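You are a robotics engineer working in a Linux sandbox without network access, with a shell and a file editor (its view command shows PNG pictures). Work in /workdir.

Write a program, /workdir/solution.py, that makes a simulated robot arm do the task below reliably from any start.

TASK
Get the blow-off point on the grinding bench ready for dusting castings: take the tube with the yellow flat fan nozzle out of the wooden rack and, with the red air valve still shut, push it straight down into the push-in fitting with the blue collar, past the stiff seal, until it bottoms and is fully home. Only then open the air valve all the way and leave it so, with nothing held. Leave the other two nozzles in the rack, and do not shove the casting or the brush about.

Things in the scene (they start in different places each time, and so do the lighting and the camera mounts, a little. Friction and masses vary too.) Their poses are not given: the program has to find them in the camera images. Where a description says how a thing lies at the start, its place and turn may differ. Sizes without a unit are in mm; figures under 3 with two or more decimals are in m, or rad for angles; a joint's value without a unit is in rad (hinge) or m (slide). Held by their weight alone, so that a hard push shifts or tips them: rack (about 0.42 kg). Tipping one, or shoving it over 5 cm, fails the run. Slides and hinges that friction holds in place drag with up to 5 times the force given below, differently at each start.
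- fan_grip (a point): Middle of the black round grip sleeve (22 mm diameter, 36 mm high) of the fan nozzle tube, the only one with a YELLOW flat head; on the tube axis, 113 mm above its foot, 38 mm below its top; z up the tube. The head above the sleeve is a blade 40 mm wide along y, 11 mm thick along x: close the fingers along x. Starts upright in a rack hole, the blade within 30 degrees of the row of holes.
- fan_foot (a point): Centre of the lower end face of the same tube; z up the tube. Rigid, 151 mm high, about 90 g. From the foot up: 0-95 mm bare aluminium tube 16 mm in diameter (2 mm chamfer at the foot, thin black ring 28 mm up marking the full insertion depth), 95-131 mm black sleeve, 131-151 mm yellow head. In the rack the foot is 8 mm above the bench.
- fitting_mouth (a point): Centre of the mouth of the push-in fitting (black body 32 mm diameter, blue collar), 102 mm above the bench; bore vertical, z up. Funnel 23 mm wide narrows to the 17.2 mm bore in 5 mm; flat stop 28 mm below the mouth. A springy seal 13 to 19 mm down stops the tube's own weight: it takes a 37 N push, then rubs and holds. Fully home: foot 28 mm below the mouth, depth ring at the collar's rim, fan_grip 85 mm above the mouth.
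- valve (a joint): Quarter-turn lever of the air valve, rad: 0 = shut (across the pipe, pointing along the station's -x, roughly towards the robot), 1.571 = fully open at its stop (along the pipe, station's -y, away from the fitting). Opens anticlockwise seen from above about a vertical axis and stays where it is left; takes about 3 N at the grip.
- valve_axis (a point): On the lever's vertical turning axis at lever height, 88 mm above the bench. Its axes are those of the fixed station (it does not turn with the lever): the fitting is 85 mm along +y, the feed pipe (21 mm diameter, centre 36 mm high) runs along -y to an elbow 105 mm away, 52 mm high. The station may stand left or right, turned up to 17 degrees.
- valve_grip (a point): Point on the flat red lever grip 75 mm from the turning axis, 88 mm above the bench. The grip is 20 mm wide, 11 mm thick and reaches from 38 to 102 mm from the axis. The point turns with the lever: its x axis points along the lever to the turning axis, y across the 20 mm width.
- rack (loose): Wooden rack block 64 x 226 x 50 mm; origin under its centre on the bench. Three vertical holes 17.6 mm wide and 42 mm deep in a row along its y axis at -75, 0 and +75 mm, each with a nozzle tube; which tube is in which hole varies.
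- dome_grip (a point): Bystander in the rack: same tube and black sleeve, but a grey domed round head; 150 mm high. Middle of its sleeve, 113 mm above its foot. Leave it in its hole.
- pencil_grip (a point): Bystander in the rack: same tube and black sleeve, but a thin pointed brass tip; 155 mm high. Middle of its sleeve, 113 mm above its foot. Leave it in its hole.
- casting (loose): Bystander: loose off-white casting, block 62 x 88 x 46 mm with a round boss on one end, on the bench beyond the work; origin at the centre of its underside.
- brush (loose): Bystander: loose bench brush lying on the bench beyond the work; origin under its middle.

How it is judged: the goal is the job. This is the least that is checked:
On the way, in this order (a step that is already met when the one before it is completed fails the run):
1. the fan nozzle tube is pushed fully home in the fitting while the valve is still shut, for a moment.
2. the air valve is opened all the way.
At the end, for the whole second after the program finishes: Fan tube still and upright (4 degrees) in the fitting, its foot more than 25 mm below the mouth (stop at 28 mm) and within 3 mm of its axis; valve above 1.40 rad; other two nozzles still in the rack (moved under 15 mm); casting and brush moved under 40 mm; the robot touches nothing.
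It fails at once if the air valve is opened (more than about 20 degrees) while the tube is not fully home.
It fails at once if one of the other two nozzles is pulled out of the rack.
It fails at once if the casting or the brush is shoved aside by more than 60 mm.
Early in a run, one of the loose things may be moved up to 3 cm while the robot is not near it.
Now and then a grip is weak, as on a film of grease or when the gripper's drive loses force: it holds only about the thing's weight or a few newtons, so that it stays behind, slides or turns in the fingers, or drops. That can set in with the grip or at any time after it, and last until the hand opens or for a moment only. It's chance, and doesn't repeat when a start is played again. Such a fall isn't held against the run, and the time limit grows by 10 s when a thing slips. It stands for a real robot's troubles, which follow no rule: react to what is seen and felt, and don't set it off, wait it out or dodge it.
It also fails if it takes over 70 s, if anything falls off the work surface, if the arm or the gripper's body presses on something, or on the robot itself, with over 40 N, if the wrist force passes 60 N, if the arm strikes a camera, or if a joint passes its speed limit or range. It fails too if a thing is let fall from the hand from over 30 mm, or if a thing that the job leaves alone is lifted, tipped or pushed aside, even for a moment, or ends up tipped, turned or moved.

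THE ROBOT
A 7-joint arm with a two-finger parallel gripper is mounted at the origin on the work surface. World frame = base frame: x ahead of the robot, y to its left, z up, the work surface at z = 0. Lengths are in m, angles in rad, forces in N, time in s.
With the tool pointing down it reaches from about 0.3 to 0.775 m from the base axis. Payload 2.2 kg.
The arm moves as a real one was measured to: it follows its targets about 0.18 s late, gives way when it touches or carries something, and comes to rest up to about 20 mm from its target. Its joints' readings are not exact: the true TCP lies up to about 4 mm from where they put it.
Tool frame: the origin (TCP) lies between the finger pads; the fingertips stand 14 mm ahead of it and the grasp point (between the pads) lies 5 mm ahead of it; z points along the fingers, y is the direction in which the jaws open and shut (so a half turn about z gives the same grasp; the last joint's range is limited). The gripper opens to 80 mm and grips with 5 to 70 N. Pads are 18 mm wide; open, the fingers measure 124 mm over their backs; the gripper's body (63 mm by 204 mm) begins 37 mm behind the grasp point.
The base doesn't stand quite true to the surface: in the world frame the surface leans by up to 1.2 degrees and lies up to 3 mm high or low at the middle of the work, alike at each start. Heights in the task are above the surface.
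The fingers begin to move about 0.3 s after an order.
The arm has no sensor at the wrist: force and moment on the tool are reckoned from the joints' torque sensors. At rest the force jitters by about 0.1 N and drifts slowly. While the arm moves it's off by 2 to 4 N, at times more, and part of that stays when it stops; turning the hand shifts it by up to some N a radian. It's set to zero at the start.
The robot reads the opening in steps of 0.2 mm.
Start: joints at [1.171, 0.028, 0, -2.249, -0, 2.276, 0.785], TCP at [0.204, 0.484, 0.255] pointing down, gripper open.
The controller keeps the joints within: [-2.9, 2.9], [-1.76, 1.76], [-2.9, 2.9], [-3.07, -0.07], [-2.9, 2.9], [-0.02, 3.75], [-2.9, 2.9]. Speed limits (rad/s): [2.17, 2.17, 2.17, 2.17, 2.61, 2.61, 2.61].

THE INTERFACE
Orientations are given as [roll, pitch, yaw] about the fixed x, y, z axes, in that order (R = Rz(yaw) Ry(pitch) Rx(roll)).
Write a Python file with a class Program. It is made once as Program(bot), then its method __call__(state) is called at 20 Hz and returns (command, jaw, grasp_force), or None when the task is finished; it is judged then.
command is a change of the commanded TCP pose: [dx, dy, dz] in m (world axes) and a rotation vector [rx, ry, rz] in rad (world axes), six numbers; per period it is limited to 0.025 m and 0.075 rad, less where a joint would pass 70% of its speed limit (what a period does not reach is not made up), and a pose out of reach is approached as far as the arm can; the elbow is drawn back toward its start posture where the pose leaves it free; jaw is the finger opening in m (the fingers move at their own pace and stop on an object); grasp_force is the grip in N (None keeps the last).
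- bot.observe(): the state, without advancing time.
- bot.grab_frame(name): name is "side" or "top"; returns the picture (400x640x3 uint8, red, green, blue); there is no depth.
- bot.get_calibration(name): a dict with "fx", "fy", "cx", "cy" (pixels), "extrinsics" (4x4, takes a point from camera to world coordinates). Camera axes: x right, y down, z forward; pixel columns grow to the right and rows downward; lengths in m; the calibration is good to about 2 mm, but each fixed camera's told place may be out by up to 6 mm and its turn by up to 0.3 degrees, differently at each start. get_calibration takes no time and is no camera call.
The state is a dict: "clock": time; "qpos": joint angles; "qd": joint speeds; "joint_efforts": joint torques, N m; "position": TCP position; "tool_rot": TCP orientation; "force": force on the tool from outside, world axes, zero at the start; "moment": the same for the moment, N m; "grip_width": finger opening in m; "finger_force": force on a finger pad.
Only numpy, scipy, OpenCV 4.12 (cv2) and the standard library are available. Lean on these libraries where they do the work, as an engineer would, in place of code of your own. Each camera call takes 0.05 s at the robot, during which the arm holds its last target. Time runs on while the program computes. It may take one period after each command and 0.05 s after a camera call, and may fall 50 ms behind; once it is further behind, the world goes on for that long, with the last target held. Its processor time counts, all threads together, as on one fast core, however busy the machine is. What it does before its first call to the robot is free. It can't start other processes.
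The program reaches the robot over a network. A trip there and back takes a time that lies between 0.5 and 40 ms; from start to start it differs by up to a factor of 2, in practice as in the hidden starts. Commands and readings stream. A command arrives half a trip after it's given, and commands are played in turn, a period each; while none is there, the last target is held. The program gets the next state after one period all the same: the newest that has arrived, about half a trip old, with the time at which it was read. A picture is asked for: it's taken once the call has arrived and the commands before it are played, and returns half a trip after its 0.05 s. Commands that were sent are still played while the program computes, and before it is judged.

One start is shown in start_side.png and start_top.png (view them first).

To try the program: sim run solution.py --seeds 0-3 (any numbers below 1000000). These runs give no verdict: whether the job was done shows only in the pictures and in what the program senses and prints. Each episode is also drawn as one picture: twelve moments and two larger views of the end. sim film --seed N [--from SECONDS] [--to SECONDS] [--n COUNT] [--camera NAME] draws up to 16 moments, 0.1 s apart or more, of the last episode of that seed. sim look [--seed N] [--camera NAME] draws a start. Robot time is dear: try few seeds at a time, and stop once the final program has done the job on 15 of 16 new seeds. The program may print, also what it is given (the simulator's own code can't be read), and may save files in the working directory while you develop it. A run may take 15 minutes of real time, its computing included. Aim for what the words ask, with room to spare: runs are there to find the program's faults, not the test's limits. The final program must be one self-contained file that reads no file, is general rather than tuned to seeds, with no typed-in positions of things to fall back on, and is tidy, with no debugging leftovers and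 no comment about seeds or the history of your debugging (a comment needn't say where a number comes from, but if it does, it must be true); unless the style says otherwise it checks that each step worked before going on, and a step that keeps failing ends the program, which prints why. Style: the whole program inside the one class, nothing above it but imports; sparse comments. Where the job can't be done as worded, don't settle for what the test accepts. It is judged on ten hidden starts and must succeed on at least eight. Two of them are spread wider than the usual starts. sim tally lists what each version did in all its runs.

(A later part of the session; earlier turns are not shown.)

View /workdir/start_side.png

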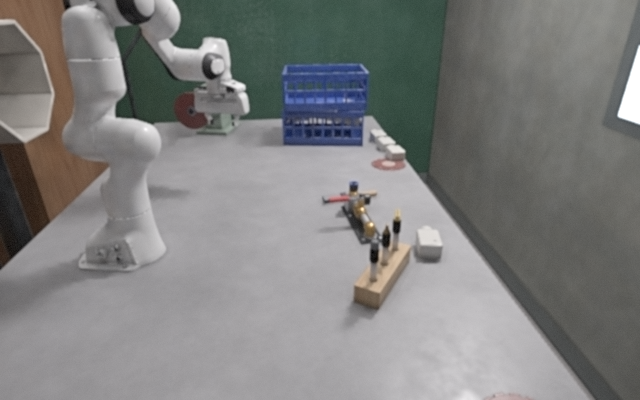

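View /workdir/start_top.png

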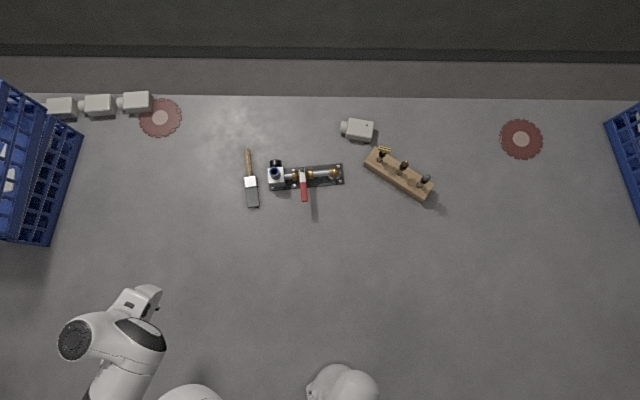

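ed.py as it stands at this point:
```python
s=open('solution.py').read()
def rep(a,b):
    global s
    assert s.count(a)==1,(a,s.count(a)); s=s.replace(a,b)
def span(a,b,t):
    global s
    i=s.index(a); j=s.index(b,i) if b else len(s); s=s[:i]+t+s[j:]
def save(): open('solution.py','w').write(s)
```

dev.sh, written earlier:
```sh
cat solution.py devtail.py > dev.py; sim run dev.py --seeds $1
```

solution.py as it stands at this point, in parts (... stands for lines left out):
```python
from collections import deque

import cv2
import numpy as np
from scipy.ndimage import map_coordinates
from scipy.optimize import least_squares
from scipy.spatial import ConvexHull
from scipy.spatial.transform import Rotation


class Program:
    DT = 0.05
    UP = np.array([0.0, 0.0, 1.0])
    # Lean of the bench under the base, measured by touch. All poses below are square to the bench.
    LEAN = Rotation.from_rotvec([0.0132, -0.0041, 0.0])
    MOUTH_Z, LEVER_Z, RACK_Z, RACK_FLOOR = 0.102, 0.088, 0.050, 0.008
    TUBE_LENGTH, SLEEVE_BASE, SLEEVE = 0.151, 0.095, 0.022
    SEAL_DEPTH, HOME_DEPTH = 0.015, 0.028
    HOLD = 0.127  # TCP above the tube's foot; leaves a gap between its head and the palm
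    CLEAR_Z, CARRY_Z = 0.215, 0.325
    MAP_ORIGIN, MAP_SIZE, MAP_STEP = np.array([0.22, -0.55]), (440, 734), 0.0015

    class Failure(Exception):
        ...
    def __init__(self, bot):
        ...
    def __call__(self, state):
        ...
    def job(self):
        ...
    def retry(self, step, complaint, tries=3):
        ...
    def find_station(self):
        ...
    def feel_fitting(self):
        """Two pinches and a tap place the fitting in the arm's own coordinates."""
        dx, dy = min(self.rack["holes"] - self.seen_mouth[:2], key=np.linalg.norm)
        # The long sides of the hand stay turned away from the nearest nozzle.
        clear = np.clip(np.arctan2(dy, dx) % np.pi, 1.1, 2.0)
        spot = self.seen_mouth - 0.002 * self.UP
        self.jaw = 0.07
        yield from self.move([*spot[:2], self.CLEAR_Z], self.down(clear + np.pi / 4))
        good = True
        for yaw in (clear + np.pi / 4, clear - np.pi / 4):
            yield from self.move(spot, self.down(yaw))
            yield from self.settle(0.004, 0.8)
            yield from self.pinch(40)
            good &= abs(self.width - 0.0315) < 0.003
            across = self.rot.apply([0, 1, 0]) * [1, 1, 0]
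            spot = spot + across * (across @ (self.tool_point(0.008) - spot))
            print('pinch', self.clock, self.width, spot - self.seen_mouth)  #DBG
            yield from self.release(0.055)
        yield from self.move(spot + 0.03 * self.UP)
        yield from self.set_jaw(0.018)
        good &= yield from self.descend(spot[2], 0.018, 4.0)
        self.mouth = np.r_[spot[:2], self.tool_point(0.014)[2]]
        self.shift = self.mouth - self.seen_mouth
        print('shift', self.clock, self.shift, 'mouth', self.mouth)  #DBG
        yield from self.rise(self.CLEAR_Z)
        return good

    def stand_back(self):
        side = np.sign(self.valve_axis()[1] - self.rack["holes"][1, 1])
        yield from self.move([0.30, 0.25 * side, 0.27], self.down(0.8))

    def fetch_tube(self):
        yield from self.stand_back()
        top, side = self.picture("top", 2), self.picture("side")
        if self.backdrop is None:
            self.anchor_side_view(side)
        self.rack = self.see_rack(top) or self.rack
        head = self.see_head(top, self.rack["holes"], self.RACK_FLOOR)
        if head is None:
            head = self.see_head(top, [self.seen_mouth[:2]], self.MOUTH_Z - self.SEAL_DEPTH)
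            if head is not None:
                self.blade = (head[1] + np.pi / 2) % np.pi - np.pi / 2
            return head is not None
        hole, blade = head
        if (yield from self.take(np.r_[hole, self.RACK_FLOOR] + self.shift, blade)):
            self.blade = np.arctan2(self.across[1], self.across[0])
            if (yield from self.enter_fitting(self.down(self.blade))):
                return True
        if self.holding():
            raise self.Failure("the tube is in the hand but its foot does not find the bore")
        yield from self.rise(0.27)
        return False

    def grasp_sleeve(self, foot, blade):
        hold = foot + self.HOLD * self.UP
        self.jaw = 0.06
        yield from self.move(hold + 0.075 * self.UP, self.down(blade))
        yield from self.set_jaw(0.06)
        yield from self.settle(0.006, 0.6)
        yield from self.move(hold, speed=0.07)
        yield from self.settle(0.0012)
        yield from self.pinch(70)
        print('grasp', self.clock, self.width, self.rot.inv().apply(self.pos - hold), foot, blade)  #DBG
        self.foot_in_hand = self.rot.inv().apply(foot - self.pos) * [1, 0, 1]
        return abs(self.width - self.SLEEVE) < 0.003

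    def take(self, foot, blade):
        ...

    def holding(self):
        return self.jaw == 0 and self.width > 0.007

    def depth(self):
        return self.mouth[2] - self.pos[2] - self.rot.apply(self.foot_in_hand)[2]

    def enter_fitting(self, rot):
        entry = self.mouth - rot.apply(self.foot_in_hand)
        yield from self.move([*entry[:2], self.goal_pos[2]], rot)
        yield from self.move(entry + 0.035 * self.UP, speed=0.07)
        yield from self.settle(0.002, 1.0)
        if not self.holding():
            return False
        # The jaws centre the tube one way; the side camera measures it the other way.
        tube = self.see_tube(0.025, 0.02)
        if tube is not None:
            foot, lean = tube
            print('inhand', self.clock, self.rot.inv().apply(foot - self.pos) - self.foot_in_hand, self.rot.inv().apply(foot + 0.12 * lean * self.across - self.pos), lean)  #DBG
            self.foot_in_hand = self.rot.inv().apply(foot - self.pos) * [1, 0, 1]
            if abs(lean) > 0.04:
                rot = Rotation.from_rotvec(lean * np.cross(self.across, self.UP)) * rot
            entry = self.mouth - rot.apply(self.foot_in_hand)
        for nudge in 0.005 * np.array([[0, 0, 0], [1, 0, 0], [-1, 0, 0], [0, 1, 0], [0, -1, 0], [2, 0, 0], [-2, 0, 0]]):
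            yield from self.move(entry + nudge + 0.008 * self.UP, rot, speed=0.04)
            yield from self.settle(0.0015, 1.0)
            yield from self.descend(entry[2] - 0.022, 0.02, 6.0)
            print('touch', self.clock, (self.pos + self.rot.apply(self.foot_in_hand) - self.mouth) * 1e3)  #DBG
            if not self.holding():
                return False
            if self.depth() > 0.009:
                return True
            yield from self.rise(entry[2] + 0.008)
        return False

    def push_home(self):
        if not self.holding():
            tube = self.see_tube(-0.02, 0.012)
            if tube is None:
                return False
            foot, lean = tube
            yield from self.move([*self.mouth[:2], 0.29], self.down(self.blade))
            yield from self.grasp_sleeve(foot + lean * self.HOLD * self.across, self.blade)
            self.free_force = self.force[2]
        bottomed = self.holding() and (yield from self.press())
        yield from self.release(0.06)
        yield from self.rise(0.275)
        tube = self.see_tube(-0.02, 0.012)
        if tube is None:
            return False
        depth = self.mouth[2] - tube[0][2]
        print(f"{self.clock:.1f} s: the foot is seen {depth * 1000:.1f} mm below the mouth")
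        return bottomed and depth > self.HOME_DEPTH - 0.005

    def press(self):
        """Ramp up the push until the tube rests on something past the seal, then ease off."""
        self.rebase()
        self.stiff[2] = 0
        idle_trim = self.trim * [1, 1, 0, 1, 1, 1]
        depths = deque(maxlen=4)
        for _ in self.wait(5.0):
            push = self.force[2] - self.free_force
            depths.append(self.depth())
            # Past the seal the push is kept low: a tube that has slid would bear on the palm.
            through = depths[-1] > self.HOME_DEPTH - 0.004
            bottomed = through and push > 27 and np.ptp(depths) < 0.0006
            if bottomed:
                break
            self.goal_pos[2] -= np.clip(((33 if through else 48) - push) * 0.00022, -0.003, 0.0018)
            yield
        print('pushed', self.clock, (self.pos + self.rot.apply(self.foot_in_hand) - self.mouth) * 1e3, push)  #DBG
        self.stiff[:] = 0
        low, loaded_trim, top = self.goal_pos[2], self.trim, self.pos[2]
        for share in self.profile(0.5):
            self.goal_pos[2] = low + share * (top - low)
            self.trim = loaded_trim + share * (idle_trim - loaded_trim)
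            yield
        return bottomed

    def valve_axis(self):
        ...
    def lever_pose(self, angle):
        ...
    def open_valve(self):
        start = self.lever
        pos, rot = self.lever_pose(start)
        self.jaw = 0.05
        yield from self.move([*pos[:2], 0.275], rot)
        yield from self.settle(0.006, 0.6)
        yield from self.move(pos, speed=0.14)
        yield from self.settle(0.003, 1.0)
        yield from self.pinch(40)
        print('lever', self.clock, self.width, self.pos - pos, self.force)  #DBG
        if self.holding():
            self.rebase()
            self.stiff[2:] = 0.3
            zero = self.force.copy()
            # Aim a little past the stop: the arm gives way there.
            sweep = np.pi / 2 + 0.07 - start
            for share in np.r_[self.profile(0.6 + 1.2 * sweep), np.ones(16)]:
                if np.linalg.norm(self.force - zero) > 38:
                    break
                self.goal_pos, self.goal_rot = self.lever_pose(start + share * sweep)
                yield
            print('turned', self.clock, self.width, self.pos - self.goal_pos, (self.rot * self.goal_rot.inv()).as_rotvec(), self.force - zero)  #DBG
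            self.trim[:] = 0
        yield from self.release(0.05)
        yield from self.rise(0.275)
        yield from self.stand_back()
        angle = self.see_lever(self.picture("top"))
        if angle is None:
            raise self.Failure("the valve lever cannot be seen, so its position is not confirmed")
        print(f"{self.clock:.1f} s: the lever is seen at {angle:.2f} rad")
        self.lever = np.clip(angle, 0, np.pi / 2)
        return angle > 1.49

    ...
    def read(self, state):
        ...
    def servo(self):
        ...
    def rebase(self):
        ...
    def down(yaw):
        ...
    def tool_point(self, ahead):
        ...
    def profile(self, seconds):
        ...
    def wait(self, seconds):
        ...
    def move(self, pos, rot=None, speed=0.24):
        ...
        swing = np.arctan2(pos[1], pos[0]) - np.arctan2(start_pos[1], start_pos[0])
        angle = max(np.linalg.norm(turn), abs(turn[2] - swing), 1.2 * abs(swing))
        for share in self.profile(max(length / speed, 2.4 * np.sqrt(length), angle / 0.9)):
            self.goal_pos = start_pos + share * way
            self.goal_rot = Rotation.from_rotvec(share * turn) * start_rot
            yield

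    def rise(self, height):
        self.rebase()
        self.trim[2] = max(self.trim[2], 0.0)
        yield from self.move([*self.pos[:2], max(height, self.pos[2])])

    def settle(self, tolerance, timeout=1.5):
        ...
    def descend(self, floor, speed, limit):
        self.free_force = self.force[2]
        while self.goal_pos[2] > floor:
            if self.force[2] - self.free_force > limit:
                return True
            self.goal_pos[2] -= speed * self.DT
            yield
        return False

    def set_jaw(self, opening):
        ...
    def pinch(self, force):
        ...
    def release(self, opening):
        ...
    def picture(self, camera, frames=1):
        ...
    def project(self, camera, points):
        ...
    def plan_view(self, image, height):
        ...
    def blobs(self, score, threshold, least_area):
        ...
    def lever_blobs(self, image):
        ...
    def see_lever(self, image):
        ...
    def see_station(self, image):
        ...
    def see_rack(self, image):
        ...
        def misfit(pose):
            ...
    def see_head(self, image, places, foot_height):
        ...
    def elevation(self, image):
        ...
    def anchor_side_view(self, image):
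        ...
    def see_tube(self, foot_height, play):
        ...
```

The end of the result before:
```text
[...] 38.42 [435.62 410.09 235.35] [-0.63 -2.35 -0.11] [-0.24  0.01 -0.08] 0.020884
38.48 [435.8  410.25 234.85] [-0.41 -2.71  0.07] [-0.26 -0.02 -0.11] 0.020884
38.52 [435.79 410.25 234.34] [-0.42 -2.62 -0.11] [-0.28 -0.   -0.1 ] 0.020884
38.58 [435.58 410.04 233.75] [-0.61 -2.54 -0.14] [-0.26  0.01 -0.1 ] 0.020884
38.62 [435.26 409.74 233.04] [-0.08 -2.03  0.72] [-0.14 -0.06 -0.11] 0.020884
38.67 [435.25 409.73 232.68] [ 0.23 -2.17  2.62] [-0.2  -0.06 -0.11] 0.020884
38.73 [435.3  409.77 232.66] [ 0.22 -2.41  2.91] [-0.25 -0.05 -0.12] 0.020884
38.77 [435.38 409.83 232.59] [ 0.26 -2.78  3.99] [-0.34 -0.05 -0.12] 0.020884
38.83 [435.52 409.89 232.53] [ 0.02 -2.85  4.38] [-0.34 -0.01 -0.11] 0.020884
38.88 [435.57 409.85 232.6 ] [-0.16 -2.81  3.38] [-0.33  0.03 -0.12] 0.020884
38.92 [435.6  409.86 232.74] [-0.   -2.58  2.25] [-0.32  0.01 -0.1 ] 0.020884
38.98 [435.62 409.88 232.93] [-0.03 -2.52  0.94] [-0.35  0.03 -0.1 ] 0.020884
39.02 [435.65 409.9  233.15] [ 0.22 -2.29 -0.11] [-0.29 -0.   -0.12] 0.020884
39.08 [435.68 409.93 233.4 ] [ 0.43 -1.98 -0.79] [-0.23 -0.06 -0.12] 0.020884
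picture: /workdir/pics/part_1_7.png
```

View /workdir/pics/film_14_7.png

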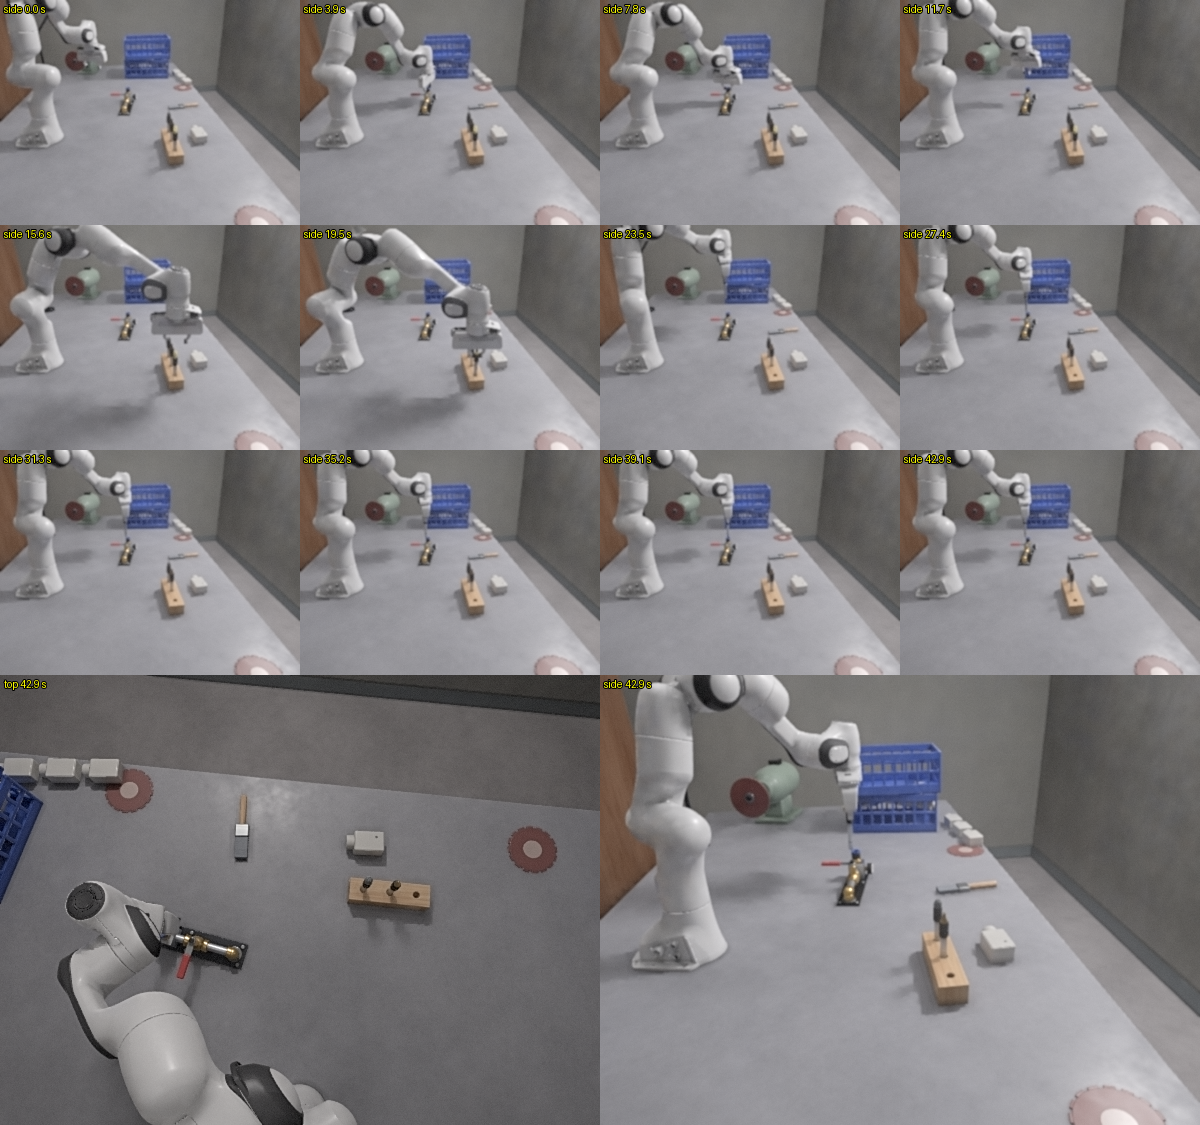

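```bash
cd /workdir; cat > edit6.py <<'E'
from ed import *
span("    def enter_fitting","    def push_home",'''    def enter_fitting(self, rot):
        yield from self.move([*self.mouth[:2], self.goal_pos[2]], rot)
        gap = 0.03
        for nudge in 0.004 * np.array([[0, 0, 0], [0, 0, 0], [0, 1, 0], [0, -1, 0], [1, 0, 0], [-1, 0, 0]]):
            if self.width < self.SLEEVE - 0.005:
                # It has slid down and hangs by the blade.
                self.foot_in_hand[2] = max(self.foot_in_hand[2], self.TUBE_LENGTH)
            yield from self.move(self.mouth + gap * self.UP - rot.apply(self.foot_in_hand), speed=0.07)
            yield from self.settle(0.002, 0.8)
            if not self.holding():
                return False
            # The jaws centre the tube one way; the side camera measures it the other way.
            tube = self.see_tube(gap - 0.008, 0.018)
            if tube is not None:
                foot, lean = tube
                print('inhand', self.clock, self.rot.inv().apply(foot - self.pos), lean)  #DBG
                self.foot_in_hand = self.rot.inv().apply(foot - self.pos) * [1, 0, 1]
                rot = Rotation.from_rotvec(lean * np.cross(self.across, self.UP)) * rot
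            entry = self.mouth + nudge - rot.apply(self.foot_in_hand)
            yield from self.move(entry + 0.007 * self.UP, rot, speed=0.04)
            yield from self.settle(0.0012, 1.0)
            yield from self.descend(entry[2] - 0.022, 0.018, 6.0)
            print('touch', self.clock, (self.pos + self.rot.apply(self.foot_in_hand) - self.mouth) * 1e3)  #DBG
            if not self.holding():
                return False
            if self.depth() > 0.012:
                return True
            gap = 0.014
            yield from self.rise(entry[2] + gap)
        return False

''')
rep("np.r_[hole, self.RACK_FLOOR] + self.shift","self.to_arm(np.r_[hole, self.RACK_FLOOR])")
rep('''    def stand_back''','''    def to_arm(self, seen):
        return self.mouth + (seen - self.seen_mouth) * [self.TOP_SCALE, self.TOP_SCALE, 1]

    def stand_back''')
rep('''    MOUTH_Z, LEVER_Z''','''    TOP_SCALE = 1.007  # the top camera sees distances slightly shorter than the arm finds them
    MOUTH_Z, LEVER_Z''')
rep('''    def rise(self''','''    def lower(self, pos, speed):
        """Move down, but stop and return False on meeting something."""
        zero = self.force[2]
        for _ in chain(self.move(pos, speed=speed), self.wait(0.2)):
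            if self.force[2] - zero > 12:
                return False
            yield
        return True

    def rise(self''')
rep("from collections import deque\n","from collections import deque\nfrom itertools import chain\n")
rep('''        yield from self.move(hold, speed=0.07)
''','''        if not (yield from self.lower(hold, 0.07)):
            return False
''')
rep('''        good = True
''','''        good = yield from self.lower(spot, 0.12)
        if not good:
            yield from self.rise(self.CLEAR_Z)
            return False
''')
rep('''        yield from self.move(pos, speed=0.14)
        yield from self.settle(0.003, 1.0)
        yield from self.pinch(40)
''','''        if (yield from self.lower(pos, 0.14)):
            yield from self.settle(0.003, 1.0)
            yield from self.pinch(40)
''')
save()
E
python3 edit6.py; cat >> devtail.py <<'E'
E
sed -i 's/sim run dev.py --seeds $1/sim run dev.py --seeds $1 | sed -E "s\/([0-9]\\\\.[0-9]{4})[0-9]+\/\\\\1\/g" | grep -vE "pinch|   foot|head \\\\[|lever [0-9]|anchor"/' dev.sh; cat dev.sh; sh dev.sh 7-14
```

```text
cat solution.py devtail.py > dev.py; sim run dev.py --seeds $1 | sed -E "s/([0-9]\\.[0-9]{4})[0-9]+/\\1/g" | grep -vE "pinch|   foot|head \\[|lever [0-9]|anchor"
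seed 7: ran (47.93 s)
  peaks (forces smoothed over 0.04 s; joint_speed as a share of its limit): {'wrist_N': 8.48, 'joint_speed': 0.54}
  printed:
    data/r1537.pkl
    shift 10.825 [ 0.0043  0.0007 -0.002 ] mouth [0.427  0.4137 0.1   ]
    grasp 19.4083 0.0208 [-0.0001  0.0004 -0.0003] [ 0.6139 -0.2723  0.006 ] 1.3710
    tube 13.8199 1.0 0.0 0.4881
    inhand 26.0333 [-0.0016 -0.0013  0.1258] 0.0
    touch 28.1833 [-1.9446 -1.8724  0.0028]
    tube 14.0063 -4.0 0.0199 0.5634
    inhand 29.5083 [-0.0033 -0.0024  0.1281] 0.0199
    touch 31.8083 [ 1.0691 -3.5314 -6.4045]
    tube 14.3829 -1.0 0.0 0.5187
    inhand 33.1333 [-0.0031 -0.0011  0.1268] 0.0
    touch 35.2333 [-0.4689  1.7566 -0.4472]
    tube 13.4263 -2.0 0.0 0.4747
    inhand 36.6167 [-0.0031 -0.0017  0.1284] 0.0
    touch 39.0667 [  0.1771  -5.5684 -10.03  ]
    tube 13.4863 1.0 0.0 0.4827
    inhand 40.5917 [-0.0043  0.0023  0.1284] 0.0
    touch 42.8917 [ 3.4961 -1.838  -3.6254]
    tube 14.3040 0.0 0.0 0.5574
    inhand 44.2667 [-0.004  -0.0002  0.1275] 0.0
    touch 46.3167 [-4.287   0.2853 -1.2106]
    Stopped: the tube is in the hand but its foot does not find the bore
seed 8: ran (44.53 s)
  peaks (forces smoothed over 0.04 s; joint_speed as a share of its limit): {'wrist_N': 27.57, 'joint_speed': 0.56}
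  printed:
    data/r3706.pkl
    shift 11.8167 [-0.0016 -0.0001 -0.0022] mouth [0.6289 0.0234 0.0998]
    grasp 20.5417 0.0208 [-0.0005 -0.0001  0.0003] [0.4901 0.1832 0.0058] 1.1384
    tube 8.5492 1.0 0.0 0.4632
    inhand 25.6083 [0.0004 0.0016 0.1258] 0.0
    touch 28.4583 [  0.1082  -1.1387 -14.7014]
    pushed 30.3583 [  2.4426  -1.0321 -28.1007] 27.9036
    tube 11.8078 0.0 0.0 0.5327
    32.4 s: the foot is seen 26.1 mm below the mouth
    turned 39.875 0.0204 [-0.0028 -0.0006 -0.0002] [0.0022 0.0222 0.0056] [-7.4016 -1.0569  5.1993]
    43.2 s: the lever is seen at 1.57 rad
    Done: the tube is home and the valve is open.
seed 9: ran (56.08 s)
  peaks (forces smoothed over 0.04 s; joint_speed as a share of its limit): {'wrist_N': 26.12, 'joint_speed': 0.53}
  printed:
    data/r3336.pkl
    shift 10.9167 [-0.0058 -0.0038 -0.002 ] mouth [0.4709 0.4484 0.1   ]
    grasp 20.1417 0.0208 [-0.0002 -0.001   0.    ] [ 0.6595 -0.2555  0.006 ] 0.8935
    tube 11.6382 -3.0 0.0199 0.4273
    inhand 26.8083 [-0.0029  0.0011  0.1276] 0.0199
    touch 29.1583 [ 1.2367 -1.5837 -6.6811]
    tube 12.6644 0.0 0.0 0.4912
    inhand 30.5833 [-0.0035  0.0003  0.1286] 0.0
    touch 33.0833 [ 0.5529 -2.2079 -8.6957]
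    tube 12.1936 -1.0 0.0 0.4901
    inhand 34.4083 [-0.0038 -0.0014  0.1287] 0.0
    touch 36.4083 [-0.2051  3.5182 -2.5408]
    tube 12.1384 -2.0 0.0 0.4743
    inhand 37.7333 [-0.0039 -0.001   0.1283] 0.0
    touch 40.3833 [ -0.5523  -4.7676 -17.47  ]
    pushed 42.1333 [  0.9988  -3.8928 -30.6581] 27.1751
    tube 10.6962 1.0 0.0099 0.4339
    44.2 s: the foot is seen 28.8 mm below the mouth
    turned 51.7083 0.0206 [-0.0054  0.0009 -0.0001] [-0.0102  0.0168  0.0125] [-13.4385   8.8659  -3.2889]
    54.7 s: the lever is seen at 1.56 rad
    Done: the tube is home and the valve is open.
seed 10: ran (47.84 s)
  peaks (forces smoothed over 0.04 s; joint_speed as a share of its limit): {'wrist_N': 28.26, 'joint_speed': 0.6}
  printed:
    data/r2611.pkl
    shift 12.0667 [ 0.0006 -0.0003 -0.002 ] mouth [ 0.5539 -0.128   0.1   ]
    grasp 20.1 0.0208 [0.0007 0.0002 0.0003] [0.4957 0.1143 0.006 ] 1.4178
    tube 12.1507 -4.0 0.0 0.2921
    inhand 25.425 [-0.0061  0.0006  0.1296] 0.0
    touch 28.175 [ -1.5043  -1.9938 -10.8421]
    tube 11.6173 1.0 0.0 0.3125
    inhand 29.65 [-0.0059 -0.0007  0.1287] 0.0
    touch 32.4 [ -2.0199  -1.9573 -17.8642]
    pushed 34.1 [  0.1594  -2.3502 -30.7532] 27.4349
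    tube 10.9152 -1.0 -0.0100 0.3162
    36.2 s: the foot is seen 29.9 mm below the mouth
    turned 43.625 0.0204 [-0.0025  0.     -0.0002] [0.0025 0.0151 0.0096] [-8.7409  1.1945  6.1294]
    46.5 s: the lever is seen at 1.58 rad
    Done: the tube is home and the valve is open.
seed 11: ran (48.94 s)
  peaks (forces smoothed over 0.04 s; joint_speed as a share of its limit): {'wrist_N': 11.95, 'joint_speed': 0.58}
  printed:
    data/r1092.pkl
    shift 11.7167 [ 0.0054 -0.0005 -0.0018] mouth [ 0.4984 -0.1909  0.1002]
    grasp 20.2 0.0208 [0.0002 0.0007 0.    ] [0.5127 0.2472 0.0062] 1.5137
    tube 11.2544 -4.0 0.0 0.4714
    inhand 25.6167 [-0.006   0.0001  0.1228] 0.0
    touch 28.4167 [ -0.6331   0.0003 -10.8857]
    tube 10.6764 -1.0 0.0 0.4104
    inhand 29.7417 [-0.0049  0.0004  0.1225] 0.0
    touch 32.4417 [  0.953   -0.3572 -10.9373]
    tube 10.5814 -3.0 0.0 0.3994
    inhand 33.8167 [-0.0056  0.0006  0.122 ] 0.0
    touch 35.8667 [ 0.6153  1.3842 -2.8402]
    tube 9.6911 -2.0 0.0 0.3525
    inhand 37.2833 [-0.0061  0.0004  0.1237] 0.0
    touch 39.4333 [ 0.436  -2.1246 -4.5867]
    tube 10.8221 1.0 0.0 0.4716
    inhand 40.8583 [-0.0056 -0.001   0.1232] 0.0
    touch 43.5083 [  3.321   -0.3508 -11.643 ]
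    tube 10.2436 -1.0 0.0 0.4154
    inhand 44.9833 [-0.0069  0.0015  0.1218] 0.0
    touch 47.2333 [-3.8285 -0.5583 -9.5603]
    Stopped: the tube is in the hand but its foot does not find the bore
seed 12: ran (41.78 s)
  peaks (forces smoothed over 0.04 s; joint_speed as a share of its limit): {'wrist_N': 24.95, 'joint_speed': 0.54}
  printed:
    data/r8936.pkl
    shift 10.8667 [ 0.0001 -0.0056 -0.0021] mouth [0.6603 0.1997 0.0999]
    grasp 18.3417 0.0208 [ 0.0013 -0.     -0.0001] [ 0.4362 -0.0535  0.0059] 0.6485
    tube 13.3045 0.0 0.0 0.7413
    inhand 22.7583 [-0.0027 -0.0007  0.1255] 0.0
    touch 25.7083 [ -0.0692  -1.1006 -14.2254]
    pushed 27.5083 [  1.5279  -0.7861 -27.7253] 27.1627
    tube 10.3220 1.0 0.0 0.5014
    29.6 s: the foot is seen 25.5 mm below the mouth
    turned 37.075 0.0206 [-0.0045  0.003  -0.0003] [0.0002 0.0244 0.0069] [-14.5793  11.0049   3.2505]
    40.4 s: the lever is seen at 1.55 rad
    Done: the tube is home and the valve is open.
seed 13: ran (54.97 s)
  peaks (forces smoothed over 0.04 s; joint_speed as a share of its limit): {'wrist_N': 27.26, 'joint_speed': 0.53}
  printed:
    data/r8749.pkl
    shift 11.3667 [-0.0026 -0.0034 -0.0021] mouth [0.4786 0.2378 0.0999]
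    grasp 20.1083 0.0208 [0.0002 0.0004 0.0004] [ 0.5819 -0.3079  0.0059] 0.9217
    tube 17.8159 -5.0 0.0 0.8411
    inhand 26.0833 [-0.0049 -0.0014  0.1263] 0.0
    touch 28.2833 [-1.2632 -0.6823 -1.0571]
    tube 20.7227 -3.0 0.0199 0.8817
    inhand 29.6083 [-0.0064 -0.0029  0.1268] 0.0199
    touch 31.7583 [ 1.3063 -2.397  -3.985 ]
    tube 18.5578 0.0 0.0099 0.7845
    inhand 33.1833 [-0.0071 -0.0001  0.1262] 0.0099
    touch 35.1333 [-2.5552  2.3192 -0.6328]
    tube 20.8666 -1.0 0.0 0.8460
    inhand 36.5167 [-0.0072 -0.001   0.1268] 0.0
    touch 39.3167 [  0.2362  -5.1365 -16.5897]
    pushed 40.9167 [  2.6107  -4.3284 -29.5335] 28.3314
    tube 22.2347 0.0 0.0 0.8340
    43.0 s: the foot is seen 28.1 mm below the mouth
    turned 50.55 0.0206 [-0.0042  0.0023 -0.0007] [0.0032 0.0156 0.0024] [-14.7762   6.3546  -4.4477]
    53.6 s: the lever is seen at 1.58 rad
    Done: the tube is home and the valve is open.
seed 14: ran (50.08 s)
  peaks (forces smoothed over 0.04 s; joint_speed as a share of its limit): {'wrist_N': 28.52, 'joint_speed': 0.64}
  printed:
    data/r4254.pkl
    shift 11.0667 [ 0.0056 -0.0075 -0.002 ] mouth [0.4674 0.3884 0.1   ]
    grasp 20.1083 0.0208 [ 0.0002  0.     -0.0001] [ 0.6627 -0.139   0.006 ] 2.0669
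    tube 13.2820 1.0 0.0 0.4712
    inhand 27.0417 [-0.0017 -0.0011  0.1258] 0.0
    touch 29.6917 [ 0.9372 -1.4414 -6.9051]
    tube 16.3203 -1.0 0.0 0.7072
    inhand 31.025 [-0.0021 -0.0013  0.127 ] 0.0
    touch 33.675 [ -0.3079  -1.9816 -16.7097]
    pushed 35.375 [  1.7084  -1.3777 -28.9448] 27.8968
    tube 16.6844 1.0 0.0 0.6754
    37.5 s: the foot is seen 27.3 mm below the mouth
    turned 45.5 0.0211 [-0.007   0.      0.0007] [-0.0118  0.0251  0.0128] [-22.4534  -1.228    8.3135]
    48.7 s: the lever is seen at 1.55 rad
    Done: the tube is home and the valve is open.
seed 7 drawn, picture: /workdir/pics/film_22_7.png
seed 8 drawn, picture: /workdir/pics/film_22_8.png
seed 9 drawn, picture: /workdir/pics/film_22_9.png
seed 10 drawn, picture: /workdir/pics/film_22_10.png
seed 11 drawn, picture: /workdir/pics/film_22_11.png
seed 12 drawn, picture: /workdir/pics/film_22_12.png
seed 13 drawn, picture: /workdir/pics/film_22_13.png
seed 14 drawn, picture: /workdir/pics/film_22_14.png
8 run
```

```bash
cd /workdir; cat > exp.py <<'E'

_B2=Program
class Program(_B2):
    def job(s):
        yield from s.find_station()
        spot=s.seen_mouth-0.004*s.UP; s.jaw=.07
        yield from s.move([*spot[:2],.215],s.down(np.pi-.2))
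        for yaw in (np.pi-.2,np.pi/2-.2,-.2):
            yield from s.move(spot,s.down(yaw)); yield from s.settle(.002)
            yield from s.pinch(60)
            a=s.rot.apply([0,1,0]); f0=s.force.copy(); g=s.goal_pos.copy(); q0=np.array(s.bot.observe()['qpos'])
            print('yaw',yaw,a)
            for i in range(64):
                s.goal_pos=g+a*.025*np.sin(i/48*2*np.pi)
                if i%3==0: print('  %.1f %.2f F %.1f w %.1f'%(1e3*a@(s.goal_pos-g),1e3*a@(s.tool_point(.008)-spot),a@(s.force-f0),s.width*1e3),(1e3*(s.bot.observe()['qpos']-q0)).round(1))
                yield
            s.goal_pos=g
            yield from s.release(.06)
E
cat solution.py devtail.py exp.py > dev.py; cp data/r1537.pkl data/r7777.pkl; sim run dev.py --seeds 7
```

```text
seed 7: ran (23.73 s)
  peaks (forces smoothed over 0.04 s; joint_speed as a share of its limit): {'wrist_N': 23.76, 'joint_speed': 0.52}
  printed:
    data/r1537.pkl
    yaw 2.941592653589793 [0.1967 0.9805 0.0021]
      0.0 1.55 F 0.0 w 31.1 [0. 0. 0. 0. 0. 0. 0.]
      9.6 1.55 F 0.0 w 31.1 [-0.   0.   0.  -0.   0.   0.   0.2]
      17.7 1.74 F -5.8 w 31.1 [-0.   0.2  0.2  0.4  0.  -0.   2.2]
      23.1 1.85 F -9.7 w 31.1 [-0.   1.4  0.4  4.  -2.9 -6.4  5.7]
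      25.0 1.91 F -13.1 w 31.1 [ -0.    3.6   0.5  10.1  -5.7 -17.3   8.8]
      23.1 1.93 F -13.7 w 31.1 [ -0.    3.7   0.5  10.4  -6.3 -17.8   9.1]
      17.7 1.93 F -13.7 w 31.1 [ -0.    3.7   0.5  10.4  -6.3 -17.8   9.1]
      9.6 1.90 F -13.9 w 31.1 [ -0.1   3.7   0.5  10.3  -6.3 -17.5   9.1]
      0.0 1.79 F -10.7 w 31.1 [-0.1  2.   0.5  5.1 -6.3 -8.1  9.1]
      -9.6 1.70 F -4.1 w 31.1 [-0.4 -1.9  1.  -6.2 -6.3 12.8  9.1]
      -17.7 1.56 F 1.3 w 31.1 [ -3.4  -3.3   3.8 -10.5  -6.3  20.3   9.1]
      -23.1 1.43 F 5.1 w 31.1 [ -7.5  -3.4   7.5 -10.7  -6.3  20.3   9.1]
      -25.0 1.35 F 7.4 w 31.1 [ -9.5  -3.5   9.4 -10.9  -6.3  20.3   9.1]
      -23.1 1.33 F 7.8 w 31.1 [ -9.8  -3.5   9.6 -10.9  -7.2  20.3   9.1]
      -17.7 1.33 F 8.0 w 31.1 [ -9.8  -3.5   9.8 -10.9  -9.1  20.2   9.1]
      -9.6 1.35 F 10.0 w 31.1 [ -9.8  -3.5  10.  -10.3 -10.4  18.8   9.1]
      0.0 1.44 F 5.0 w 31.1 [ -9.8  -1.   10.   -2.7 -11.2   4.6   9.1]
      9.6 1.55 F -1.3 w 31.1 [-10.    2.8  10.    8.2 -11.3 -15.4   9.1]
      17.7 1.66 F -5.8 w 31.1 [-10.    4.   10.   11.6 -12.1 -21.    9.1]
      23.1 1.80 F -9.8 w 31.1 [-10.    4.2  10.3  12.1 -14.  -21.4  10.9]
      25.0 1.89 F -12.8 w 31.1 [-10.    4.5  10.6  12.9 -16.4 -22.5  14.3]
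      23.1 1.91 F -13.1 w 31.1 [-10.    4.5  10.6  12.9 -16.7 -22.5  14.8]
    yaw 1.3707963267948966 [ 0.9787 -0.2055  0.0038]
      0.0 3.94 F 0.0 w 30.9 [0. 0. 0. 0. 0. 0. 0.]
      9.6 3.98 F 0.2 w 30.9 [-8.6 -0.1  8.2  1.4 -6.  -2.6  0. ]
      17.7 4.16 F -2.5 w 30.9 [-18.7   0.2  17.4   4.4 -10.   -7.9  -0. ]
      23.1 4.36 F -7.2 w 30.9 [-29.2   1.8  26.7  10.3 -15.  -18.5  -0. ]
      25.0 4.48 F -10.7 w 30.9 [-36.5   2.2  33.6  12.4 -19.4 -21.9  -0. ]
      23.1 4.53 F -12.5 w 30.9 [-40.8   2.2  37.8  12.7 -22.7 -21.9   0. ]
      17.7 4.48 F -10.6 w 30.9 [-42.9   2.1  40.3  12.6 -28.9 -21.9   6.1]
      9.6 4.38 F -8.1 w 30.9 [-44.    1.9  42.2  12.7 -37.1 -21.9  14.7]
      0.0 4.27 F -5.6 w 30.9 [-46.5   1.7  45.2  12.4 -42.8 -21.3  20.5]
      -9.6 4.04 F -0.4 w 30.9 [-49.2  -0.8  48.8   5.8 -46.8  -9.   25.3]
      -17.7 3.80 F 4.8 w 30.9 [-52.   -3.5  52.4  -1.7 -49.7   4.6  29.2]
      -23.1 3.64 F 8.4 w 30.9 [-54.7  -4.   55.5  -2.6 -54.2   6.2  33.6]
      -25.0 3.54 F 10.6 w 30.9 [-58.2  -4.1  59.1  -2.6 -56.9   6.1  35.7]
      -23.1 3.51 F 11.0 w 30.9 [-63.1  -4.3  63.8  -2.6 -57.6   6.1  35.7]
      -17.7 3.54 F 10.5 w 30.9 [-68.3  -4.5  68.7  -2.6 -58.8   6.2  35.7]
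      -9.6 3.62 F 8.4 w 30.9 [-73.9  -4.7  73.8  -2.6 -59.8   6.1  35.7]
      0.0 3.76 F 7.2 w 30.9 [-80.   -4.7  79.3  -1.8 -61.1   4.4  35.7]
      9.6 3.97 F 2.1 w 30.9 [-86.3  -3.1  84.7   3.6 -63.7  -5.3  35.7]
      17.7 4.22 F -3.1 w 30.9 [-91.3  -0.7  88.8  10.9 -66.6 -18.7  35.7]
      23.1 4.38 F -6.9 w 30.9 [-95.6  -0.2  92.7  12.6 -68.2 -21.4  35.7]
      25.0 4.48 F -9.5 w 30.9 [-99.2  -0.2  96.   12.7 -69.8 -21.4  35.7]
      23.1 4.51 F -10.2 w 30.9 [-100.9   -0.2   97.8   12.8  -71.8  -21.4   35.7]
    yaw -0.2 [-0.1997 -0.9799  0.0016]
      0.0 -1.35 F 0.0 w 31.3 [0. 0. 0. 0. 0. 0. 0.]
      9.6 -1.33 F -0.8 w 31.3 [-7.3 -0.6  7.2  0.  -6.8 -0.   2.4]
      17.7 -1.28 F -2.5 w 31.3 [-14.   -1.1  13.9  -0.1 -13.6   0.4   7.4]
      23.1 -1.20 F -7.2 w 31.3 [-22.7  -3.6  22.7  -5.6 -17.3  10.8   8.4]
      25.0 -1.17 F -10.7 w 31.3 [-29.4  -6.   30.  -11.5 -25.2  22.   13.9]
      23.1 -1.15 F -12.3 w 31.3 [-35.4  -6.4  36.  -11.6 -32.4  22.2  19.7]
      17.7 -1.16 F -12.8 w 31.3 [-42.4  -6.8  42.9 -11.6 -37.3  22.2  23.3]
      9.6 -1.27 F -10.1 w 31.3 [-47.8  -7.   48.6 -11.3 -44.5  22.2  29.6]
      0.0 -1.38 F -8.7 w 31.3 [-53.2  -6.3  53.9  -7.7 -51.6  15.6  36. ]
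      -9.6 -1.49 F -2.7 w 31.3 [-59.7  -3.2  59.5   2.3 -55.1  -2.9  39.1]
      -17.7 -1.64 F 2.9 w 31.3 [-64.5  -1.4  64.1   8.2 -59.9 -13.4  43.5]
      -23.1 -1.78 F 6.6 w 31.3 [-67.1  -1.3  67.2   8.7 -67.  -13.6  49.7]
      -25.0 -1.89 F 10.5 w 31.3 [-71.2  -1.3  71.4   9.  -69.9 -13.6  51.8]
      -23.1 -1.94 F 12.6 w 31.3 [-76.4  -1.4  76.3   9.2 -71.  -13.6  51.8]
      -17.7 -1.93 F 11.9 w 31.3 [-80.9  -1.6  80.7   9.2 -72.9 -13.6  52. ]
      -9.6 -1.90 F 10.5 w 31.3 [-85.8  -1.9  85.2   8.8 -74.1 -13.   52. ]
      0.0 -1.84 F 5.0 w 31.3 [-90.4  -5.3  90.1  -0.2 -75.9   3.7  52. ]
      9.6 -1.76 F -1.0 w 31.3 [-94.1  -9.2  94.3 -11.4 -78.6  24.6  52. ]
      17.7 -1.62 F -6.2 w 31.3 [-98.9 -10.1  98.8 -13.5 -79.5  28.   52. ]
      23.1 -1.50 F -10.6 w 31.3 [-103.5  -10.3  103.   -13.7  -80.9   28.    52. ]
      25.0 -1.41 F -13.5 w 31.3 [-106.4  -10.5  105.7  -13.9  -83.4   28.    52. ]
      23.1 -1.39 F -14.2 w 31.3 [-108.1  -10.5  107.5  -13.9  -86.9   28.    55.1]
seed 7 drawn, picture: /workdir/pics/film_23_7.png
1 run
```

```bash
cd /workdir; cat > edit7.py <<'E'
from ed import *
span("    def enter_fitting","    def push_home",'''    def sight_foot(self, rot, gap):
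        """Hold the tube over the mouth and correct the foot's place in the hand, across the side view."""
        if self.width < self.SLEEVE - 0.005:
            # It has slid down and hangs by the blade.
            self.foot_in_hand[2] = max(self.foot_in_hand[2], self.TUBE_LENGTH)
        yield from self.move(self.mouth + gap * self.UP - rot.apply(self.foot_in_hand), rot, speed=0.07)
        yield from self.settle(0.0025, 0.8)
        tube = self.see_tube(gap - 0.008, 0.018) if self.holding() else None
        if tube is None:
            return 0.0
        foot, lean = tube
        off = foot - self.pos - self.rot.apply(self.foot_in_hand)
        print('inhand', self.clock, self.across @ off * 1e3, off[2] * 1e3, lean)  #DBG
        slide = off[2] if abs(off[2]) > 0.006 else 0.0
        self.foot_in_hand += self.rot.inv().apply(self.across * (self.across @ off) + slide * self.UP)
        return lean

    def enter_fitting(self):
        rot, turned = self.down(self.blade), self.down(self.blade + np.pi / 2)
        yield from self.move([*self.mouth[:2], self.goal_pos[2]], turned)
        gap = 0.025
        yield from self.sight_foot(turned, gap)
        for nudge in 0.004 * np.array([[0, 0, 0], [0, -1, 0], [0, 1, 0], [0, 0, 0], [1, -1, 0], [-1, 0, 0]]):
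            if self.holding():
                lean = yield from self.sight_foot(rot, gap)
                if abs(lean) > 0.025:
                    rot = Rotation.from_rotvec(lean * np.cross(self.across, self.UP)) * rot
            if not self.holding():
                return False
            entry = self.mouth + nudge - rot.apply(self.foot_in_hand)
            yield from self.move(entry + 0.007 * self.UP, rot, speed=0.04)
            yield from self.settle(0.0012, 1.0)
            self.free_force = self.force[2]
            # Only a light push while the foot may be on the rim; in the funnel the arm lets itself be led.
            while self.holding() and self.depth() < 0.012 and self.goal_pos[2] > entry[2] - 0.035:
                led = self.depth() > 0.0025
                if self.force[2] - self.free_force > (18 if led else 6):
                    break
                if led:
                    self.goal_pos[:2] += 0.2 * (self.pos - self.goal_pos)[:2]
                    self.stiff[:2] = 0
                self.goal_pos[2] -= 0.018 * self.DT
                yield
            print('touch', self.clock, (self.pos + self.rot.apply(self.foot_in_hand) - self.mouth) * 1e3, self.force[2] - self.free_force)  #DBG
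            if self.holding() and self.depth() >= 0.012:
                return True
            gap = 0.014
            yield from self.rise(entry[2] + gap)
        return False

''')
rep("self.enter_fitting(self.down(self.blade))","self.enter_fitting()")
rep('''        self.free_force = self.force[2]
        while self.goal_pos[2] > floor:
            if self.force[2] - self.free_force > limit:''','''        zero = self.force[2]
        while self.goal_pos[2] > floor:
            if self.force[2] - zero > limit:''')
rep("1.007 ","1.004 ")
rep("depths[-1] > self.HOME_DEPTH - 0.004","depths[-1] > self.HOME_DEPTH - 0.005")
save()
E
python3 edit7.py; sh dev.sh 7,9,11,13,15,16,17,18
```

```text
seed 7: ran (46.0 s)
  peaks (forces smoothed over 0.04 s; joint_speed as a share of its limit): {'wrist_N': 25.88, 'joint_speed': 0.55}
  printed:
    data/r1537.pkl
    shift 10.825 [ 0.0043  0.0007 -0.002 ] mouth [0.427  0.4137 0.1   ]
    grasp 19.3583 0.0208 [-0.0001  0.0006  0.0005] [ 0.6134 -0.2703  0.006 ] 1.3710
    tube 11.8126 -7.5 0.0499 0.4544
    inhand 26.0333 -7.7088 1.8577 0.0499
    tube 12.9783 -6.0 0.03 0.4751
    inhand 28.0083 -5.6236 -2.6010 0.03
    touch 30.8083 [ -0.8245  -0.0711 -13.6502] 2.4964
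    pushed 32.7583 [  0.8383   1.454  -29.344 ] 27.9183
    tube 15.0685 -1.0 -0.0100 0.5484
    34.8 s: the foot is seen 29.7 mm below the mouth
    turned 42.0333 0.0208 [-0.0072  0.0037 -0.0004] [0.0019 0.0111 0.0052] [-12.9414  14.6979  -1.6437]
    Stopped: the valve lever cannot be seen, so its position is not confirmed
seed 9: ran (47.43 s)
  peaks (forces smoothed over 0.04 s; joint_speed as a share of its limit): {'wrist_N': 27.49, 'joint_speed': 0.53}
  printed:
    data/r3336.pkl
    shift 10.9167 [-0.0058 -0.0038 -0.002 ] mouth [0.4709 0.4484 0.1   ]
    grasp 20.1417 0.0208 [-0.0001 -0.0007  0.0002] [ 0.659  -0.2535  0.006 ] 0.8935
    tube 9.3372 -3.0 0.0 0.2928
    inhand 26.8583 -3.0087 2.2783 0.0
    tube 10.5018 -3.0 0.0 0.4031
    inhand 28.8333 -2.9994 -4.2614 0.0
    touch 31.5333 [ -0.3204   0.1402 -12.2107] 2.6267
    pushed 33.4833 [  1.6181   0.5935 -29.3509] 27.0296
    tube 10.3381 0.0 0.0 0.3851
    35.6 s: the foot is seen 29.8 mm below the mouth
    turned 43.0583 0.0206 [-0.0054  0.001  -0.0002] [-0.0098  0.0168  0.0119] [-12.2024   9.8806  -0.2632]
    46.1 s: the lever is seen at 1.56 rad
    Done: the tube is home and the valve is open.
seed 11: ran (45.23 s)
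  peaks (forces smoothed over 0.04 s; joint_speed as a share of its limit): {'wrist_N': 26.37, 'joint_speed': 0.58}
  printed:
    data/r1092.pkl
    shift 11.7167 [ 0.0054 -0.0005 -0.0018] mouth [ 0.4984 -0.1909  0.1002]
    grasp 20.2 0.0208 [ 0.0002  0.0007 -0.    ] [0.5127 0.2459 0.0062] 1.5137
    tube 9.7091 1.0 0.0 0.3609
    inhand 25.0667 1.0798 1.4414 0.0
    tube 11.1319 -5.0 0.0 0.4556
    inhand 27.0417 -4.8468 5.7239 0.0
    touch 29.8417 [ -0.5656  -0.884  -13.2372] 2.2922
    pushed 31.5917 [  2.0975  -1.2835 -28.4629] 27.4079
    tube 10.4589 1.0 0.0 0.4838
    33.7 s: the foot is seen 23.1 mm below the mouth
    turned 41.1167 0.0206 [-0.0033  0.0008 -0.0008] [0.0084 0.0173 0.0071] [-5.1884  4.1894  3.4   ]
    43.9 s: the lever is seen at 1.59 rad
    Done: the tube is home and the valve is open.
seed 13: ran (47.01 s)
  peaks (forces smoothed over 0.04 s; joint_speed as a share of its limit): {'wrist_N': 25.23, 'joint_speed': 0.53}
  printed:
    data/r8749.pkl
    shift 11.3667 [-0.0026 -0.0034 -0.0021] mouth [0.4786 0.2378 0.0999]
    grasp 20.1083 0.0208 [0.0002 0.0005 0.0005] [ 0.5816 -0.3062  0.0059] 0.9217
    tube 19.1405 -2.0 0.0 0.9091
    inhand 25.9833 -4.4307 0.9761 0.0
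    tube 18.4319 -5.0 0.0 0.8636
    inhand 27.9583 -5.7930 -1.2599 0.0
    touch 30.7083 [ -1.3892  -1.6227 -12.5425] 2.0804
    pushed 32.4583 [  1.1934  -0.994  -29.2966] 27.4604
    tube 20.4771 1.0 0.0099 0.7710
    34.5 s: the foot is seen 26.8 mm below the mouth
    turned 42.5833 0.0204 [-0.0042  0.0024  0.0004] [ 0.0051  0.0159 -0.0008] [-9.341   6.3926  1.8193]
    45.6 s: the lever is seen at 1.58 rad
    Done: the tube is home and the valve is open.
seed 15: ran (44.68 s)
  peaks (forces smoothed over 0.04 s; joint_speed as a share of its limit): {'wrist_N': 26.34, 'joint_speed': 0.58}
  printed:
    data/r7164.pkl
    shift 11.8167 [ 0.0009 -0.0044 -0.002 ] mouth [ 0.5355 -0.1178  0.1   ]
    grasp 19.55 0.0208 [-0.0003  0.     -0.    ] [0.4964 0.1671 0.006 ] 1.2427
    tube 16.1915 0.0 0.0 0.6981
    inhand 24.425 0.1324 0.2073 0.0
    tube 18.7831 -4.0 0.0 0.8678
    inhand 26.4 -3.9702 -0.5073 0.0
    touch 29.15 [ -2.1216  -0.4449 -12.0609] 0.7705
    pushed 31.0 [  0.5291  -0.7922 -28.6364] 27.6254
    tube 16.4515 -1.0 -0.0100 0.4936
    33.1 s: the foot is seen 30.3 mm below the mouth
    turned 40.5167 0.0206 [-0.0033  0.0009 -0.0002] [0.0064 0.0184 0.0121] [-9.8698 10.4607  5.3875]
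    43.3 s: the lever is seen at 1.58 rad
    Done: the tube is home and the valve is open.
seed 16: ran (45.05 s)
  peaks (forces smoothed over 0.04 s; joint_speed as a share of its limit): {'wrist_N': 27.2, 'joint_speed': 0.61}
  printed:
    data/r2290.pkl
    shift 10.675 [ 0.0047  0.0019 -0.0021] mouth [0.6199 0.3056 0.0999]
    grasp 19.0583 0.0208 [-0.0001  0.0002  0.0004] [ 0.6989 -0.1222  0.0059] 2.0821
    tube 9.6719 -1.0 0.0 0.5175
    inhand 24.3333 -2.7735 1.8558 0.0
    tube 11.3273 -1.0 0.0 0.7118
    inhand 26.3083 -0.9220 -0.5636 0.0
    touch 29.0083 [  1.1432  -2.1617 -12.4985] 1.4660
    pushed 31.0083 [  2.5899  -1.866  -29.4177] 27.2074
    tube 8.0442 1.0 0.0199 0.4095
    33.1 s: the foot is seen 27.1 mm below the mouth
    turned 40.5833 0.0208 [-0.006   0.0031  0.0001] [-0.0029  0.0272  0.0107] [-10.7439   7.0708   2.3766]
    43.7 s: the lever is seen at 1.54 rad
    Done: the tube is home and the valve is open.
seed 17: ran (45.1 s)
  peaks (forces smoothed over 0.04 s; joint_speed as a share of its limit): {'wrist_N': 26.88, 'joint_speed': 0.54}
  printed:
    data/r5724.pkl
    shift 11.425 [ 0.0063 -0.006  -0.0021] mouth [ 0.5389 -0.071   0.0999]
    grasp 19.9583 0.0208 [0.0002 0.0004 0.0011] [0.5694 0.1813 0.0059] 1.2429
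    tube 17.2887 1.0 0.0 0.8386
    inhand 24.7333 -1.9210 0.2246 0.0
    tube 17.2860 -4.0 0.0 0.9017
    inhand 26.7083 -4.2338 -0.7880 0.0
    touch 29.5083 [ -1.1053  -0.6402 -13.4539] 2.1518
    pushed 31.3083 [  1.3614  -0.5814 -28.6217] 27.3397
    tube 21.1789 -1.0 0.0 0.9013
    33.4 s: the foot is seen 27.5 mm below the mouth
    turned 40.8333 0.0204 [-0.0019 -0.0009 -0.0009] [0.     0.0111 0.0113] [-6.5029  3.9598  4.3568]
    43.7 s: the lever is seen at 1.60 rad
    Done: the tube is home and the valve is open.
seed 18: ran (46.98 s)
  peaks (forces smoothed over 0.04 s; joint_speed as a share of its limit): {'wrist_N': 25.81, 'joint_speed': 0.6}
  printed:
    data/r7587.pkl
    shift 11.0167 [ 0.0016 -0.0047 -0.0021] mouth [0.6749 0.2195 0.0999]
    grasp 20.55 0.0208 [ 0.0002  0.     -0.    ] [ 0.6311 -0.1788  0.0059] 2.1175
    tube 15.3650 0.0 0.0 0.6048
    inhand 25.775 -2.1432 0.6691 0.0
    tube 19.0151 -1.0 0.0 0.8776
    inhand 27.7417 -0.2218 0.5266 0.0
    touch 30.3917 [  1.0845  -2.4169 -12.8667] 2.3504
    pushed 32.3417 [  2.5746  -2.1325 -29.452 ] 27.9869
    tube 19.2989 1.0 0.0099 0.6314
    34.4 s: the foot is seen 27.8 mm below the mouth
    turned 42.3167 0.0206 [-0.0045  0.0025 -0.0005] [-0.0008  0.0228  0.007 ] [-13.5093   4.2852  -3.9475]
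    45.6 s: the lever is seen at 1.56 rad
    Done: the tube is home and the valve is open.
seed 7 drawn, picture: /workdir/pics/film_31_7.png
seed 9 drawn, picture: /workdir/pics/film_31_9.png
seed 11 drawn, picture: /workdir/pics/film_31_11.png
seed 13 drawn, picture: /workdir/pics/film_31_13.png
seed 15 drawn, picture: /workdir/pics/film_31_15.png
seed 16 drawn, picture: /workdir/pics/film_31_16.png
seed 17 drawn, picture: /workdir/pics/film_31_17.png
seed 18 drawn, picture: /workdir/pics/film_31_18.png
8 run
```

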